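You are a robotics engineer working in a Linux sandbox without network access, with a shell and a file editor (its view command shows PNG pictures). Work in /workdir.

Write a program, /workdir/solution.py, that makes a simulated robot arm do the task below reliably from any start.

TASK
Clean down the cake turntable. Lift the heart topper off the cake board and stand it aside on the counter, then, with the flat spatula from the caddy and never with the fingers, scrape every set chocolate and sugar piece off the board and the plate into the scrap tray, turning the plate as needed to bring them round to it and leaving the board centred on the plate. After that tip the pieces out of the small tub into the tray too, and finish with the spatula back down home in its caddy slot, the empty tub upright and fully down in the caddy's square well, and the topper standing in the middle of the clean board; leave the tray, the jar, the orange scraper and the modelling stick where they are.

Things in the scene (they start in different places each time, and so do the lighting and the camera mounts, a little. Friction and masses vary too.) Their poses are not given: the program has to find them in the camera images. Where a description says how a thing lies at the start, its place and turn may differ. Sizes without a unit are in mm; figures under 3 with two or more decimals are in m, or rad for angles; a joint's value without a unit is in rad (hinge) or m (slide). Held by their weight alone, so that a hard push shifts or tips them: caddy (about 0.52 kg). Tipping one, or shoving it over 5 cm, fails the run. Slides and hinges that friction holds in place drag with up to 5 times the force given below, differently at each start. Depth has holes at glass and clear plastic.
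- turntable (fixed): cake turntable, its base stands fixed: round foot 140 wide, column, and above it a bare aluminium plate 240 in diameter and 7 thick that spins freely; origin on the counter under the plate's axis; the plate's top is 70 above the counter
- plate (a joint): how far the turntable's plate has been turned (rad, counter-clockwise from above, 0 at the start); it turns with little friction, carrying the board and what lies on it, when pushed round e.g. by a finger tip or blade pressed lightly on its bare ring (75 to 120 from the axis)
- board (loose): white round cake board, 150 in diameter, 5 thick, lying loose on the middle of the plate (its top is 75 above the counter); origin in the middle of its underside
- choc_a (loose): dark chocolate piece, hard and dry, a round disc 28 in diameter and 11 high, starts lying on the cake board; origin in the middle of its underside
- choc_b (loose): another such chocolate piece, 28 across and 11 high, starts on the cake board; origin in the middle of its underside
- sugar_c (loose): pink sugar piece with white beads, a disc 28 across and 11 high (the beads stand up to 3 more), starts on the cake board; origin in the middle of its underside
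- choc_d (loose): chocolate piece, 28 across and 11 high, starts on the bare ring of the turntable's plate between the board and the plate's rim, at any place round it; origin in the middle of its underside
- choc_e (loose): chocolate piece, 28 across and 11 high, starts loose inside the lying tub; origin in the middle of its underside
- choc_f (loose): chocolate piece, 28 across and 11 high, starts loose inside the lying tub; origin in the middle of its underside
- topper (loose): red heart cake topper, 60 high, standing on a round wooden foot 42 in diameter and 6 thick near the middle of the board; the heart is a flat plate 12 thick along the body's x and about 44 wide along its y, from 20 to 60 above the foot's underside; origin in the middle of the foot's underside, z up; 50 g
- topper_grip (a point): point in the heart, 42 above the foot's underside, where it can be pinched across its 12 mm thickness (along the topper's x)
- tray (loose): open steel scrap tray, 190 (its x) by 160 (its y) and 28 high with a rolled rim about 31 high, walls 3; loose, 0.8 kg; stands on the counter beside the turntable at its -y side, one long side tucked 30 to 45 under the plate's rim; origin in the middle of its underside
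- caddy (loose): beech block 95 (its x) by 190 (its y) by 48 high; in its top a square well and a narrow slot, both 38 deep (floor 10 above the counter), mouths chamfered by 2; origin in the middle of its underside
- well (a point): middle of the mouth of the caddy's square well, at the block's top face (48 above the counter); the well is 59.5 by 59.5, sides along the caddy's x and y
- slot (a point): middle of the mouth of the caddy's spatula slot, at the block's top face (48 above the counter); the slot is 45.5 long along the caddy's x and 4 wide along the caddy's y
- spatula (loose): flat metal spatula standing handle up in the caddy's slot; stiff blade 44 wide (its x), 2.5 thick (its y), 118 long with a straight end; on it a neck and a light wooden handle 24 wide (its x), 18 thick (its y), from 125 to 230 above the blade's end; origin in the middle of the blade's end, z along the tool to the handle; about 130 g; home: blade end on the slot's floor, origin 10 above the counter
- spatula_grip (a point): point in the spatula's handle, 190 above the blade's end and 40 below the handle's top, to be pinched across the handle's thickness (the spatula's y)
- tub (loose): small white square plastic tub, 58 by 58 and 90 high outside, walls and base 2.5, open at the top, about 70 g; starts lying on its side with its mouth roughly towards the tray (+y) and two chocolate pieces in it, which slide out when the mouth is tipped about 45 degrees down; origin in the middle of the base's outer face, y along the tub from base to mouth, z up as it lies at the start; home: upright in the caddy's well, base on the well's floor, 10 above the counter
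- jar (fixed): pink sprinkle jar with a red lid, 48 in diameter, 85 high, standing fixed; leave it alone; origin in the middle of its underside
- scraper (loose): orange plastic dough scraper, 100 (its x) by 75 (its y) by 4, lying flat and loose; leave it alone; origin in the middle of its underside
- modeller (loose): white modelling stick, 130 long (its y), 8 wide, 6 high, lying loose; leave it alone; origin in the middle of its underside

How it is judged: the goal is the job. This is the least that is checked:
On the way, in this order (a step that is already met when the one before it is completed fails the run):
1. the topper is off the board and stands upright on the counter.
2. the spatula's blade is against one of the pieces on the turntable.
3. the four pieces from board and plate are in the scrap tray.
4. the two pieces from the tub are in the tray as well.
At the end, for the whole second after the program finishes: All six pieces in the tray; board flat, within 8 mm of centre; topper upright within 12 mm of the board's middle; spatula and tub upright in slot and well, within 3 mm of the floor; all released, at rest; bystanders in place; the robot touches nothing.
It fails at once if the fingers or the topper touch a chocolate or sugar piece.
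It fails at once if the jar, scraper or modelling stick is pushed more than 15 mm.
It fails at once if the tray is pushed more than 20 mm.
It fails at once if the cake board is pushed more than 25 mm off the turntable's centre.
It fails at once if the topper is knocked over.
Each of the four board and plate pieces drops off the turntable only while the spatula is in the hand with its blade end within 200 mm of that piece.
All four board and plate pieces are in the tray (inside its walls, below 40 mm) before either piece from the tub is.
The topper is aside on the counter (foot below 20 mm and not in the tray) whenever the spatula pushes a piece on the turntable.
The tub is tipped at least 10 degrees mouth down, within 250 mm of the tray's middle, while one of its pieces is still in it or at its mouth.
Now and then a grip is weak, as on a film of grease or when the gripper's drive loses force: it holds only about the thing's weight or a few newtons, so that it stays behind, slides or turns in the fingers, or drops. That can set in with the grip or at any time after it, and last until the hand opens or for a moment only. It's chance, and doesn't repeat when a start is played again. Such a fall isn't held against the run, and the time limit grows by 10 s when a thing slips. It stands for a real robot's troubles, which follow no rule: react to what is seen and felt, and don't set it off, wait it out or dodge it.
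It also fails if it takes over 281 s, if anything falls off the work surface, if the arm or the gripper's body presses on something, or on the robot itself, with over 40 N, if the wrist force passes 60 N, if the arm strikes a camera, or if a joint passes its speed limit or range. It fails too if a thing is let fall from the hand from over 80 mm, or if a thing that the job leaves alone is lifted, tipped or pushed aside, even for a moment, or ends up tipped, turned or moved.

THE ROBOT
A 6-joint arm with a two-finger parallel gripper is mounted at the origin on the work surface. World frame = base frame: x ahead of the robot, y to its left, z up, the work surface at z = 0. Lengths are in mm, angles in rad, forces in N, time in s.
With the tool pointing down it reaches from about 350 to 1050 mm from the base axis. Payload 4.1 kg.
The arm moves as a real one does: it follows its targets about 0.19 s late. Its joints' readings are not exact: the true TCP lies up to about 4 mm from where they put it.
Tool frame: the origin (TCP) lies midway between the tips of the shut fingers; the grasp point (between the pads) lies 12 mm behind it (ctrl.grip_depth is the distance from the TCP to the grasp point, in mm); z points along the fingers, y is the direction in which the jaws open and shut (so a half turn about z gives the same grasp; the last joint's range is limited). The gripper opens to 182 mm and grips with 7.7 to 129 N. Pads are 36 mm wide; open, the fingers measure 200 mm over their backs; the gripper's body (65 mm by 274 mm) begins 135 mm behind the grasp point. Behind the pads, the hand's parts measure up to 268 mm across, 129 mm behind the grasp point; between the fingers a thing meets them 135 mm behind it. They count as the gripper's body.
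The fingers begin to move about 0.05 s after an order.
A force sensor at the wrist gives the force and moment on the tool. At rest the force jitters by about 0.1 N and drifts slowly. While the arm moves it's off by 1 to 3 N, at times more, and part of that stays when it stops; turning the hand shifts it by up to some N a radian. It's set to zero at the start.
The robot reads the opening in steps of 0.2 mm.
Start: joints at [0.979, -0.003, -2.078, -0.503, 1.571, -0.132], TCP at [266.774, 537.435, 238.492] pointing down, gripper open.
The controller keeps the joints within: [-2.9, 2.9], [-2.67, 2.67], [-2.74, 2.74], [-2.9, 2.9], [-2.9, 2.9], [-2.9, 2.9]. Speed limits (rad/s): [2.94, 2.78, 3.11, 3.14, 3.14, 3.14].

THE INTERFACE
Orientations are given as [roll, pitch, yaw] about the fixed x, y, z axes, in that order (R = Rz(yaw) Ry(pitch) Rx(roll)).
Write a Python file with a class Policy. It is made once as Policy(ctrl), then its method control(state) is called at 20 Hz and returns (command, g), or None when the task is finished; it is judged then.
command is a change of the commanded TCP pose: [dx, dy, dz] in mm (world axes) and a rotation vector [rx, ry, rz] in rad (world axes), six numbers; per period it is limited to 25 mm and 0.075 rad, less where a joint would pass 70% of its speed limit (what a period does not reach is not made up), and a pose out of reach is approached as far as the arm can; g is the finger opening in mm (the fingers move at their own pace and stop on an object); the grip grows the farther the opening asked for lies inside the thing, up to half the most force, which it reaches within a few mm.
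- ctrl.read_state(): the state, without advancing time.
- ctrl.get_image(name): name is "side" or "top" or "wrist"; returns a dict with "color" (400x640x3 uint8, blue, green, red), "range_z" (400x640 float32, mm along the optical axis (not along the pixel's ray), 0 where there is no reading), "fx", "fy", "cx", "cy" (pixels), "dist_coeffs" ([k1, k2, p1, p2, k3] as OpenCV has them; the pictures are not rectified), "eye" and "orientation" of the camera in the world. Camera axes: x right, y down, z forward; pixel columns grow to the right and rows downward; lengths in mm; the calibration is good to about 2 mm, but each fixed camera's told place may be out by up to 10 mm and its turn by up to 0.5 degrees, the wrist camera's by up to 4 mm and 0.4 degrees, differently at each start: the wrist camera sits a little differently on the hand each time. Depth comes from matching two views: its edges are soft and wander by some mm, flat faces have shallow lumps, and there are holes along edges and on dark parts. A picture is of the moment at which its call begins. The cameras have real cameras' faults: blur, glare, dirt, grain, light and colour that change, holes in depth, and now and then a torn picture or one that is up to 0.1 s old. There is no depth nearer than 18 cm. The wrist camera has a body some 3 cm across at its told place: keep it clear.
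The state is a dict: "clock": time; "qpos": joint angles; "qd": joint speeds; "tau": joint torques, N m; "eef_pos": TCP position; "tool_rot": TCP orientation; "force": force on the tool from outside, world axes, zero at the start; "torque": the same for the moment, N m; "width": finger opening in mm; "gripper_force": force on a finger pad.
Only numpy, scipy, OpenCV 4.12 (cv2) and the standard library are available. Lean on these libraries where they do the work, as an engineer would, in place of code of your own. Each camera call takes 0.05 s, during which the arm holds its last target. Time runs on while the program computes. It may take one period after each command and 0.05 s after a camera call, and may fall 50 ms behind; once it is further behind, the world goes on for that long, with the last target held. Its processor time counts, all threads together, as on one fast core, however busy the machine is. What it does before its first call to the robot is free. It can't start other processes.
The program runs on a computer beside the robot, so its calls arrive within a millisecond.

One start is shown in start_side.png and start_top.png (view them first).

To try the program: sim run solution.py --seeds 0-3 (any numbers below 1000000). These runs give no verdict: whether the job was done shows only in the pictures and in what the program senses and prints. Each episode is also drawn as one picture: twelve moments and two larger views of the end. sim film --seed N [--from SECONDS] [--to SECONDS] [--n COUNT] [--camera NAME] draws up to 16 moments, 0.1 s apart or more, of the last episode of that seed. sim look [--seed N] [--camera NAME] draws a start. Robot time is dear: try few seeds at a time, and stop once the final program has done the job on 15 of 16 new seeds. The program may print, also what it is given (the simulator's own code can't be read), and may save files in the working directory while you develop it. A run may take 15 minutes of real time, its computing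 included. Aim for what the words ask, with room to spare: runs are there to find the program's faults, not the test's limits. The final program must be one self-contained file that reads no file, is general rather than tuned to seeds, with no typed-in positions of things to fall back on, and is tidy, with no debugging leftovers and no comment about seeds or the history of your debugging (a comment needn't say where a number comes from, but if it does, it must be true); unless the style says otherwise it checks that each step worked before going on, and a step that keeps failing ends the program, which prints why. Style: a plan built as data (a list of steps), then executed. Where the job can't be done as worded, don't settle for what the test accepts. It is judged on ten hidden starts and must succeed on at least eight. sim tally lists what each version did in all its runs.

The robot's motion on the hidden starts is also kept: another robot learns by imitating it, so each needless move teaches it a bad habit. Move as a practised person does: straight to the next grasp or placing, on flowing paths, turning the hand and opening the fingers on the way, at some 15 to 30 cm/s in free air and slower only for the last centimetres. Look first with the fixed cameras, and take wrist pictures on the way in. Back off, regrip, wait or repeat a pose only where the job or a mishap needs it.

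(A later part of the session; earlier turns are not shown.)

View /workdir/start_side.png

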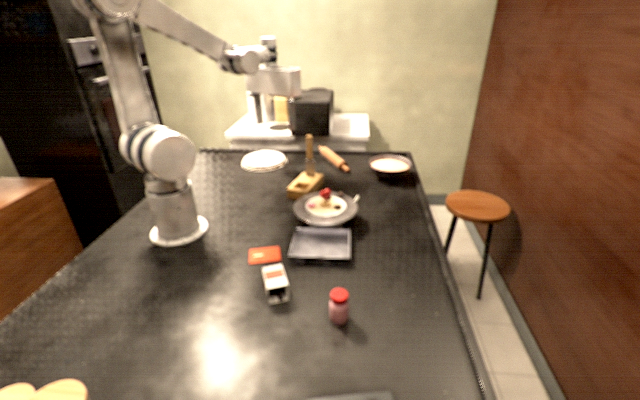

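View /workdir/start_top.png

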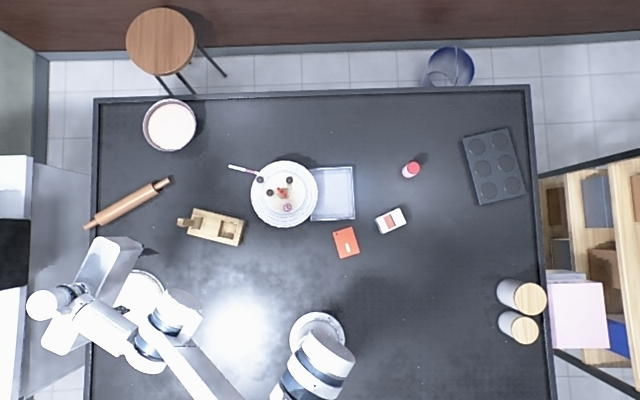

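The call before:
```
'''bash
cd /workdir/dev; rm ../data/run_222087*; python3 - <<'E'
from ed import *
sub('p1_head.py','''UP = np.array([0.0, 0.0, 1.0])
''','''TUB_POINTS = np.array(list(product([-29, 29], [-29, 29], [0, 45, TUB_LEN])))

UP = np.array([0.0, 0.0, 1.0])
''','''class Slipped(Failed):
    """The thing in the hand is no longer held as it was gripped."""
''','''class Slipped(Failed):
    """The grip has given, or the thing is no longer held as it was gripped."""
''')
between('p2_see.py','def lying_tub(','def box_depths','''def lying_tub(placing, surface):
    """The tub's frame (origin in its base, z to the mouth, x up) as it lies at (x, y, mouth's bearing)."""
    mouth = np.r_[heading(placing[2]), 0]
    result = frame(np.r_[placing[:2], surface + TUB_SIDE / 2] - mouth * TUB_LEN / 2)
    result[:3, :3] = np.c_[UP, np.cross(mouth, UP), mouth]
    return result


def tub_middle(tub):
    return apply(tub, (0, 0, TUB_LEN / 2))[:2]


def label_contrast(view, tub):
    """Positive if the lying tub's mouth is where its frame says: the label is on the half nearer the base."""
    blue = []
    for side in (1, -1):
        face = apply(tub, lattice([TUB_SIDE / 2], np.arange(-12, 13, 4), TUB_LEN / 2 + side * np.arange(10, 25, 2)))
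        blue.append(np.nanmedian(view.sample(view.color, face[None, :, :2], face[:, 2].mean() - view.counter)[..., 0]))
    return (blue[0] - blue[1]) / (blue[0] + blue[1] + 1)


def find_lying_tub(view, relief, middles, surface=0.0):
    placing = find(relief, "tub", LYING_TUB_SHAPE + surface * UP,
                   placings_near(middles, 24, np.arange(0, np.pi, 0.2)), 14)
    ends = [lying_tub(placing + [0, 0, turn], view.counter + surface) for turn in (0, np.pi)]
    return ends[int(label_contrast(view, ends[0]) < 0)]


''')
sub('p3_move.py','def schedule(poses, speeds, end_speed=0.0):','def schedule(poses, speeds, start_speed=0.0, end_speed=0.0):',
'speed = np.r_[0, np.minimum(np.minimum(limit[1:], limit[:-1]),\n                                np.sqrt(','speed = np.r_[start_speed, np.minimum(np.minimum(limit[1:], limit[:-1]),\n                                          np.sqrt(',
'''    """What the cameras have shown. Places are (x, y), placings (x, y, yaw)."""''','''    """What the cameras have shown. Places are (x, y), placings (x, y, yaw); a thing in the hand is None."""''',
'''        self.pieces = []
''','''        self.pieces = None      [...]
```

```text
seed 6: ran (63.97 s, 0.07 s of it while the program computed)
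  peaks (forces smoothed over 0.04 s; joint_speed as a share of its limit): {'wrist_N': 39.63, 'joint_speed': 0.47}
  printed:
       0.0 s  look round
       0.3 s  lift the topper off the board
    board at start [-0.39  1.99]
       5.3 s  stand the topper aside
       9.0 s  take the spatula
      13.8 s  bring the spatula to the plate
       handle [-0.02  0.    0.04] 0.02
      15.9 s  turn the plate
    touch 0.5694021926767334 120.26075634970411
       handle [-0.21  0.    0.32] 0.32
      21.4 s  scrape the pieces into the tray
    pieces [[-10.0, 54.0], [48.0, -18.0], [-37.0, -30.0], [13.0, -96.0]] 0.0 [ 0.03 -0.42]
       handle [0.   0.   0.21] 0.44
    pieces [[-38.0, -30.0], [48.0, -18.0], [-10.0, 55.0]] -42.0 [1.27 0.34]
       handle [0.05 0.   0.29] -0.13
    pieces [[-11.0, 56.0], [48.0, -18.0]] 42.0 [ 0.15 -0.15]
       handle [0.11 0.   0.19] -0.24
    pieces [[-12.0, 56.0]] -10.5 [0.58 0.05]
       handle [0.31 0.   0.17] 0.64
      35.5 s  centre the board
      35.5 s  put the spatula home
       handle [0.16 0.   0.05] 0.41
    caddy moved [0.05 0.4  0.24]
      41.6 s  take the tub
    lean [25. 18.]
    tub [ 402.02 -279.57] -174.38501360771795 0.975594294770206 0.16584158
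      48.0 s  could not take the tub: the fingers closed to 67 mm instead of 58
      48.0 s  take the tub
    lean [15. 15.]
    tub [ 402.82 -278.63] -175.9315651004062 0.9685784014643075 0.2126367
      51.9 s  could not take the tub: the fingers closed to 65 mm instead of 58
      51.9 s  take the tub
    lean [15. 15.]
    tub [ 404.01 -278.06] -175.275991717708 0.957453138946742 0.20240964
      55.4 s  could not take the tub: the fingers closed to 65 mm instead of 58
      55.4 s  take the tub
    lean [15. 15.]
    tub [ 405.33 -277.63] -174.6155672825645 0.9683487608241266 0.14832535
      58.9 s  could not take the tub: the fingers closed to 65 mm instead of 58
      58.9 s  take the tub
    lean [20. 18.]
    tub [ 406.16 -276.77] -173.7292384872224 0.9561376789521779 0.16015132
      62.6 s  could not take the tub: the fingers closed to 67 mm instead of 58
      62.6 s  giving up
    LOG 222794_20013
seed 7: ran (146.02 s, 0.17 s of it while the program computed)
  peaks (forces smoothed over 0.04 s; joint_speed as a share of its limit): {'wrist_N': 30.24, 'joint_speed': 0.37}
  printed:
       0.0 s  look round
       0.3 s  lift the topper off the board
    board at start [3.44 1.69]
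       5.7 s  stand the topper aside
       9.1 s  take the spatula
      13.9 s  bring the spatula to the plate
       handle [-0.39  0.   -0.08] -0.59
      15.9 s  turn the plate
      15.9 s  scrape the pieces into the tray
    pieces [[26.0, 36.0], [-50.0, 4.0], [-29.0, -93.0], [49.0, -5.0]] 0.0 [2.09 1.04]
       handle [0.   0.   0.03] -0.21
    pieces [[30.0, 38.0], [-49.0, 6.0], [51.0, -3.0]] -42.0 [2.94 1.82]
       handle [0.03 0.   0.02] -0.31
    pieces [[50.0, -4.0], [28.0, 38.0]] -21.0 [2.38 1.22]
       handle [0.   0.   0.06] -0.54
    pieces [[29.0, 38.0]] 31.5 [3.71 1.25]
       handle [-0.27  0.   -0.  ] -0.05
      30.6 s  centre the board
      30.6 s  put the spatula home
       handle [ 0.18  0.   -0.  ] -0.3
    caddy moved [ 0.1   0.15 -0.06]
      35.0 s  feeling for the opening 0.5207783537964303
      55.0 s  could not put the spatula home: it does not go into the caddy
      55.0 s  take the spatula
      55.0 s  bring the spatula to the plate
      55.0 s  turn the plate
      55.0 s  scrape the pieces into the tray
      55.0 s  centre the board
      55.0 s  put the spatula home
       handle [ 0.11  0.   -0.07] -0.42
    caddy moved [ 0.35  0.12 -0.29]
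      57.4 s  feeling for the opening 0.4746702846505855
      77.4 s  could not put the spatula home: it does not go into the caddy
      77.4 s  take the spatula
      77.4 s  bring the spatula to the plate
      77.4 s  turn the plate
      77.4 s  scrape the pieces into the tray
      77.4 s  centre the board
      77.4 s  put the spatula home
       handle [-0.01  0.   -0.02] 0.05
    caddy moved [0.14 0.25 0.07]
      79.7 s  feeling for the opening 0.5474497732427892
      99.7 s  could not put the spatula home: it does not go into the caddy
      99.7 s  take the spatula
      99.7 s  bring the spatula to the plate
      99.7 s  turn the plate
      99.7 s  scrape the pieces into the tray
      99.7 s  centre the board
      99.7 s  put the spatula home
       handle [ 0.04  0.   -0.05] -0.27
    caddy moved [0.19 0.1  0.14]
     102.1 s  feeling for the opening 0.502578374785287
     122.1 s  could not put the spatula home: it does not go into the caddy
     122.1 s  take the spatula
     122.1 s  bring the spatula to the plate
     122.1 s  turn the plate
     122.1 s  scrape the pieces into the tray
     122.1 s  centre the board
     122.1 s  put the spatula home
       handle [-0.07  0.    0.07] -0.19
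    caddy moved [ 0.   -0.1  -0.05]
     124.5 s  feeling for the opening 0.49024224340394085
     144.5 s  could not put the spatula home: it does not go into the caddy
     144.5 s  giving up
    LOG 222794_20017
seed 8: ran (89.44 s, 0.09 s of it while the program computed)
  peaks (forces smoothed over 0.04 s; joint_speed as a share of its limit): {'wrist_N': 35.88, 'joint_speed': 0.54}
  printed:
       0.0 s  look round
       0.3 s  lift the topper off the board
    board at start [-0.44  0.34]
       5.3 s  stand the topper aside
       8.8 s  take the spatula
      13.7 s  bring the spatula to the plate
       handle [-0.11  0.    0.1 ] -0.66
      16.2 s  turn the plate
    touch 0.7335059757214708 -168.3521689754989
       handle [-0.21  0.   -0.21] -0.41
      22.9 s  scrape the pieces into the tray
    pieces [[-48.0, 18.0], [48.0, 18.0], [-6.0, -49.0], [-32.0, -93.0]] 10.5 [-0.06  2.17]
       handle [-0.22  0.   -0.26] -0.53
    pieces [[-44.0, 18.0], [-3.0, -50.0], [51.0, 18.0]] 42.0 [1.88 2.3 ]
       handle [ 0.35  0.   -0.08] -0.08
    pieces [[-44.0, 18.0], [51.0, 19.0]] -42.0 [2.04 2.75]
       handle [-0.06  0.   -0.07] -0.35
    pieces [[51.0, 18.0]] -10.5 [2.19 2.17]
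       handle [-0.09  0.   -0.02] -0.63
      37.4 s  centre the board
      37.4 s  put the spatula home
       handle [-0.26  0.   -0.12] -0.45
    caddy moved [ 0.02 -0.29  0.08]
      41.9 s  feeling for the opening -0.5143110322188988
      59.4 s  take the tub
    lean [25.  0.]
    tub [ 538.07 -393.32] 13.063437728982771 0.9645232815964523 0.26045883
      66.3 s  tip the tub into the tray
    pour [ 394.62 -222.85  117.33   -2.     -1.26    0.74] [[-0.06  0.53 -1.93  0.44  0.49  2.82]] 0
      71.0 s  seat the tub in the well
    in hand 0.9092955934384046 0.0 [ 0.01  0.    1.    0.29 -0.04  0.49]
    caddy [ 0.13 -0.45  0.01]
      77.6 s  look into the tub
    in tub 338 [-0.69  0.05  0.56  1.18  1.83]
      79.9 s  fetch the topper
      83.2 s  stand the topper on the board
      86.9 s  withdraw
      88.0 s  board 2.0 mm off the plate's centre, topper 1.7 mm off the board's
      88.0 s  done
    LOG 222795_20016
seed 9: ran (148.3 s, 0.15 s of it while the program computed)
  peaks (forces smoothed over 0.04 s; joint_speed as a share of its limit): {'wrist_N': 28.88, 'joint_speed': 0.29}
  printed:
       0.0 s  look round
       0.3 s  lift the topper off the board
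    board at start [ 2.76 -2.2 ]
       5.6 s  stand the topper aside
       7.1 s  could not stand the topper aside: the grip has gone weak
       7.1 s  lift the topper off the board
       7.1 s  stand the topper aside
      11.2 s  take the spatula
      16.0 s  bring the spatula to the plate
       handle [-0.18  0.    0.05] 0.12
      17.9 s  turn the plate
    touch 0.4721463760959068 56.06776250330978
       handle [-0.13  0.    0.05] -0.11
      22.2 s  scrape the pieces into the tray
    pieces [[6.0, -57.0], [32.0, 40.0], [-40.0, 12.0], [19.0, -96.0]] 42.0 [2.94 0.45]
       handle [-0.26  0.   -0.09] 0.53
    pieces [[-41.0, 13.0], [5.0, -50.0]] -10.5 [3.41 1.53]
       handle [ 0.04  0.   -0.03] 0.08
    pieces [[-40.0, 14.0]] -42.0 [4.46 2.15]
       handle [ 0.07  0.   -0.26] -0.21
      32.6 s  centre the board
      32.6 s  put the spatula home
       handle [-0.25  0.   -0.03] -0.12
    caddy moved [ 0.29 -0.41 -0.04]
      37.0 s  feeling for the opening 0.03422308038648225
      57.0 s  could not put the spatula home: it does not go into the caddy
      57.0 s  take the spatula
      57.0 s  bring the spatula to the plate
      57.0 s  turn the plate
      57.0 s  scrape the pieces into the tray
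      57.0 s  centre the board
      57.0 s  put the spatula home
       handle [-0.15  0.   -0.  ] -0.18
    caddy moved [ 0.21 -0.55 -0.09]
      59.5 s  feeling for the opening 0.011522162065404018
      79.5 s  could not put the spatula home: it does not go into the caddy
      79.5 s  take the spatula
      79.5 s  bring the spatula to the plate
      79.5 s  turn the plate
      79.5 s  scrape the pieces into the tray
      79.5 s  centre the board
      79.5 s  put the spatula home
       handle [-0.29  0.   -0.09] 0.2
    caddy moved [ 0.12 -0.3  -0.21]
      81.9 s  feeling for the opening 0.019386479674835755
     101.9 s  could not put the spatula home: it does not go into the caddy
     101.9 s  take the spatula
     101.9 s  bring the spatula to the plate
     101.9 s  turn the plate
     101.9 s  scrape the pieces into the tray
     101.9 s  centre the board
     101.9 s  put the spatula home
       handle [ 0.1   0.   -0.03] 0.47
    caddy moved [ 0.33 -0.43 -0.06]
     104.4 s  feeling for the opening 0.050186897168885025
     124.4 s  could not put the spatula home: it does not go into the caddy
     124.4 s  take the spatula
     124.4 s  bring the spatula to the plate
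     124.4 s  turn the plate
     124.4 s  scrape the pieces into the tray
     124.4 s  centre the board
     124.4 s  put the spatula home
       handle [-0.22  0.   -0.02] 0.43
    caddy moved [ 0.21 -0.41  0.02]
     126.8 s  feeling for the opening 0.028376453230379184
     146.8 s  could not put the spatula home: it does not go into the caddy
     146.8 s  giving up
    LOG 222795_20014
seed 6 drawn, picture: /workdir/pics/film_21_6.png
seed 7 drawn, picture: /workdir/pics/film_21_7.png
seed 8 drawn, picture: /workdir/pics/film_21_8.png
seed 9 drawn, picture: /workdir/pics/film_21_9.png
4 run

real	4m21.137s
user	0m0.070s
sys	0m0.035s
```

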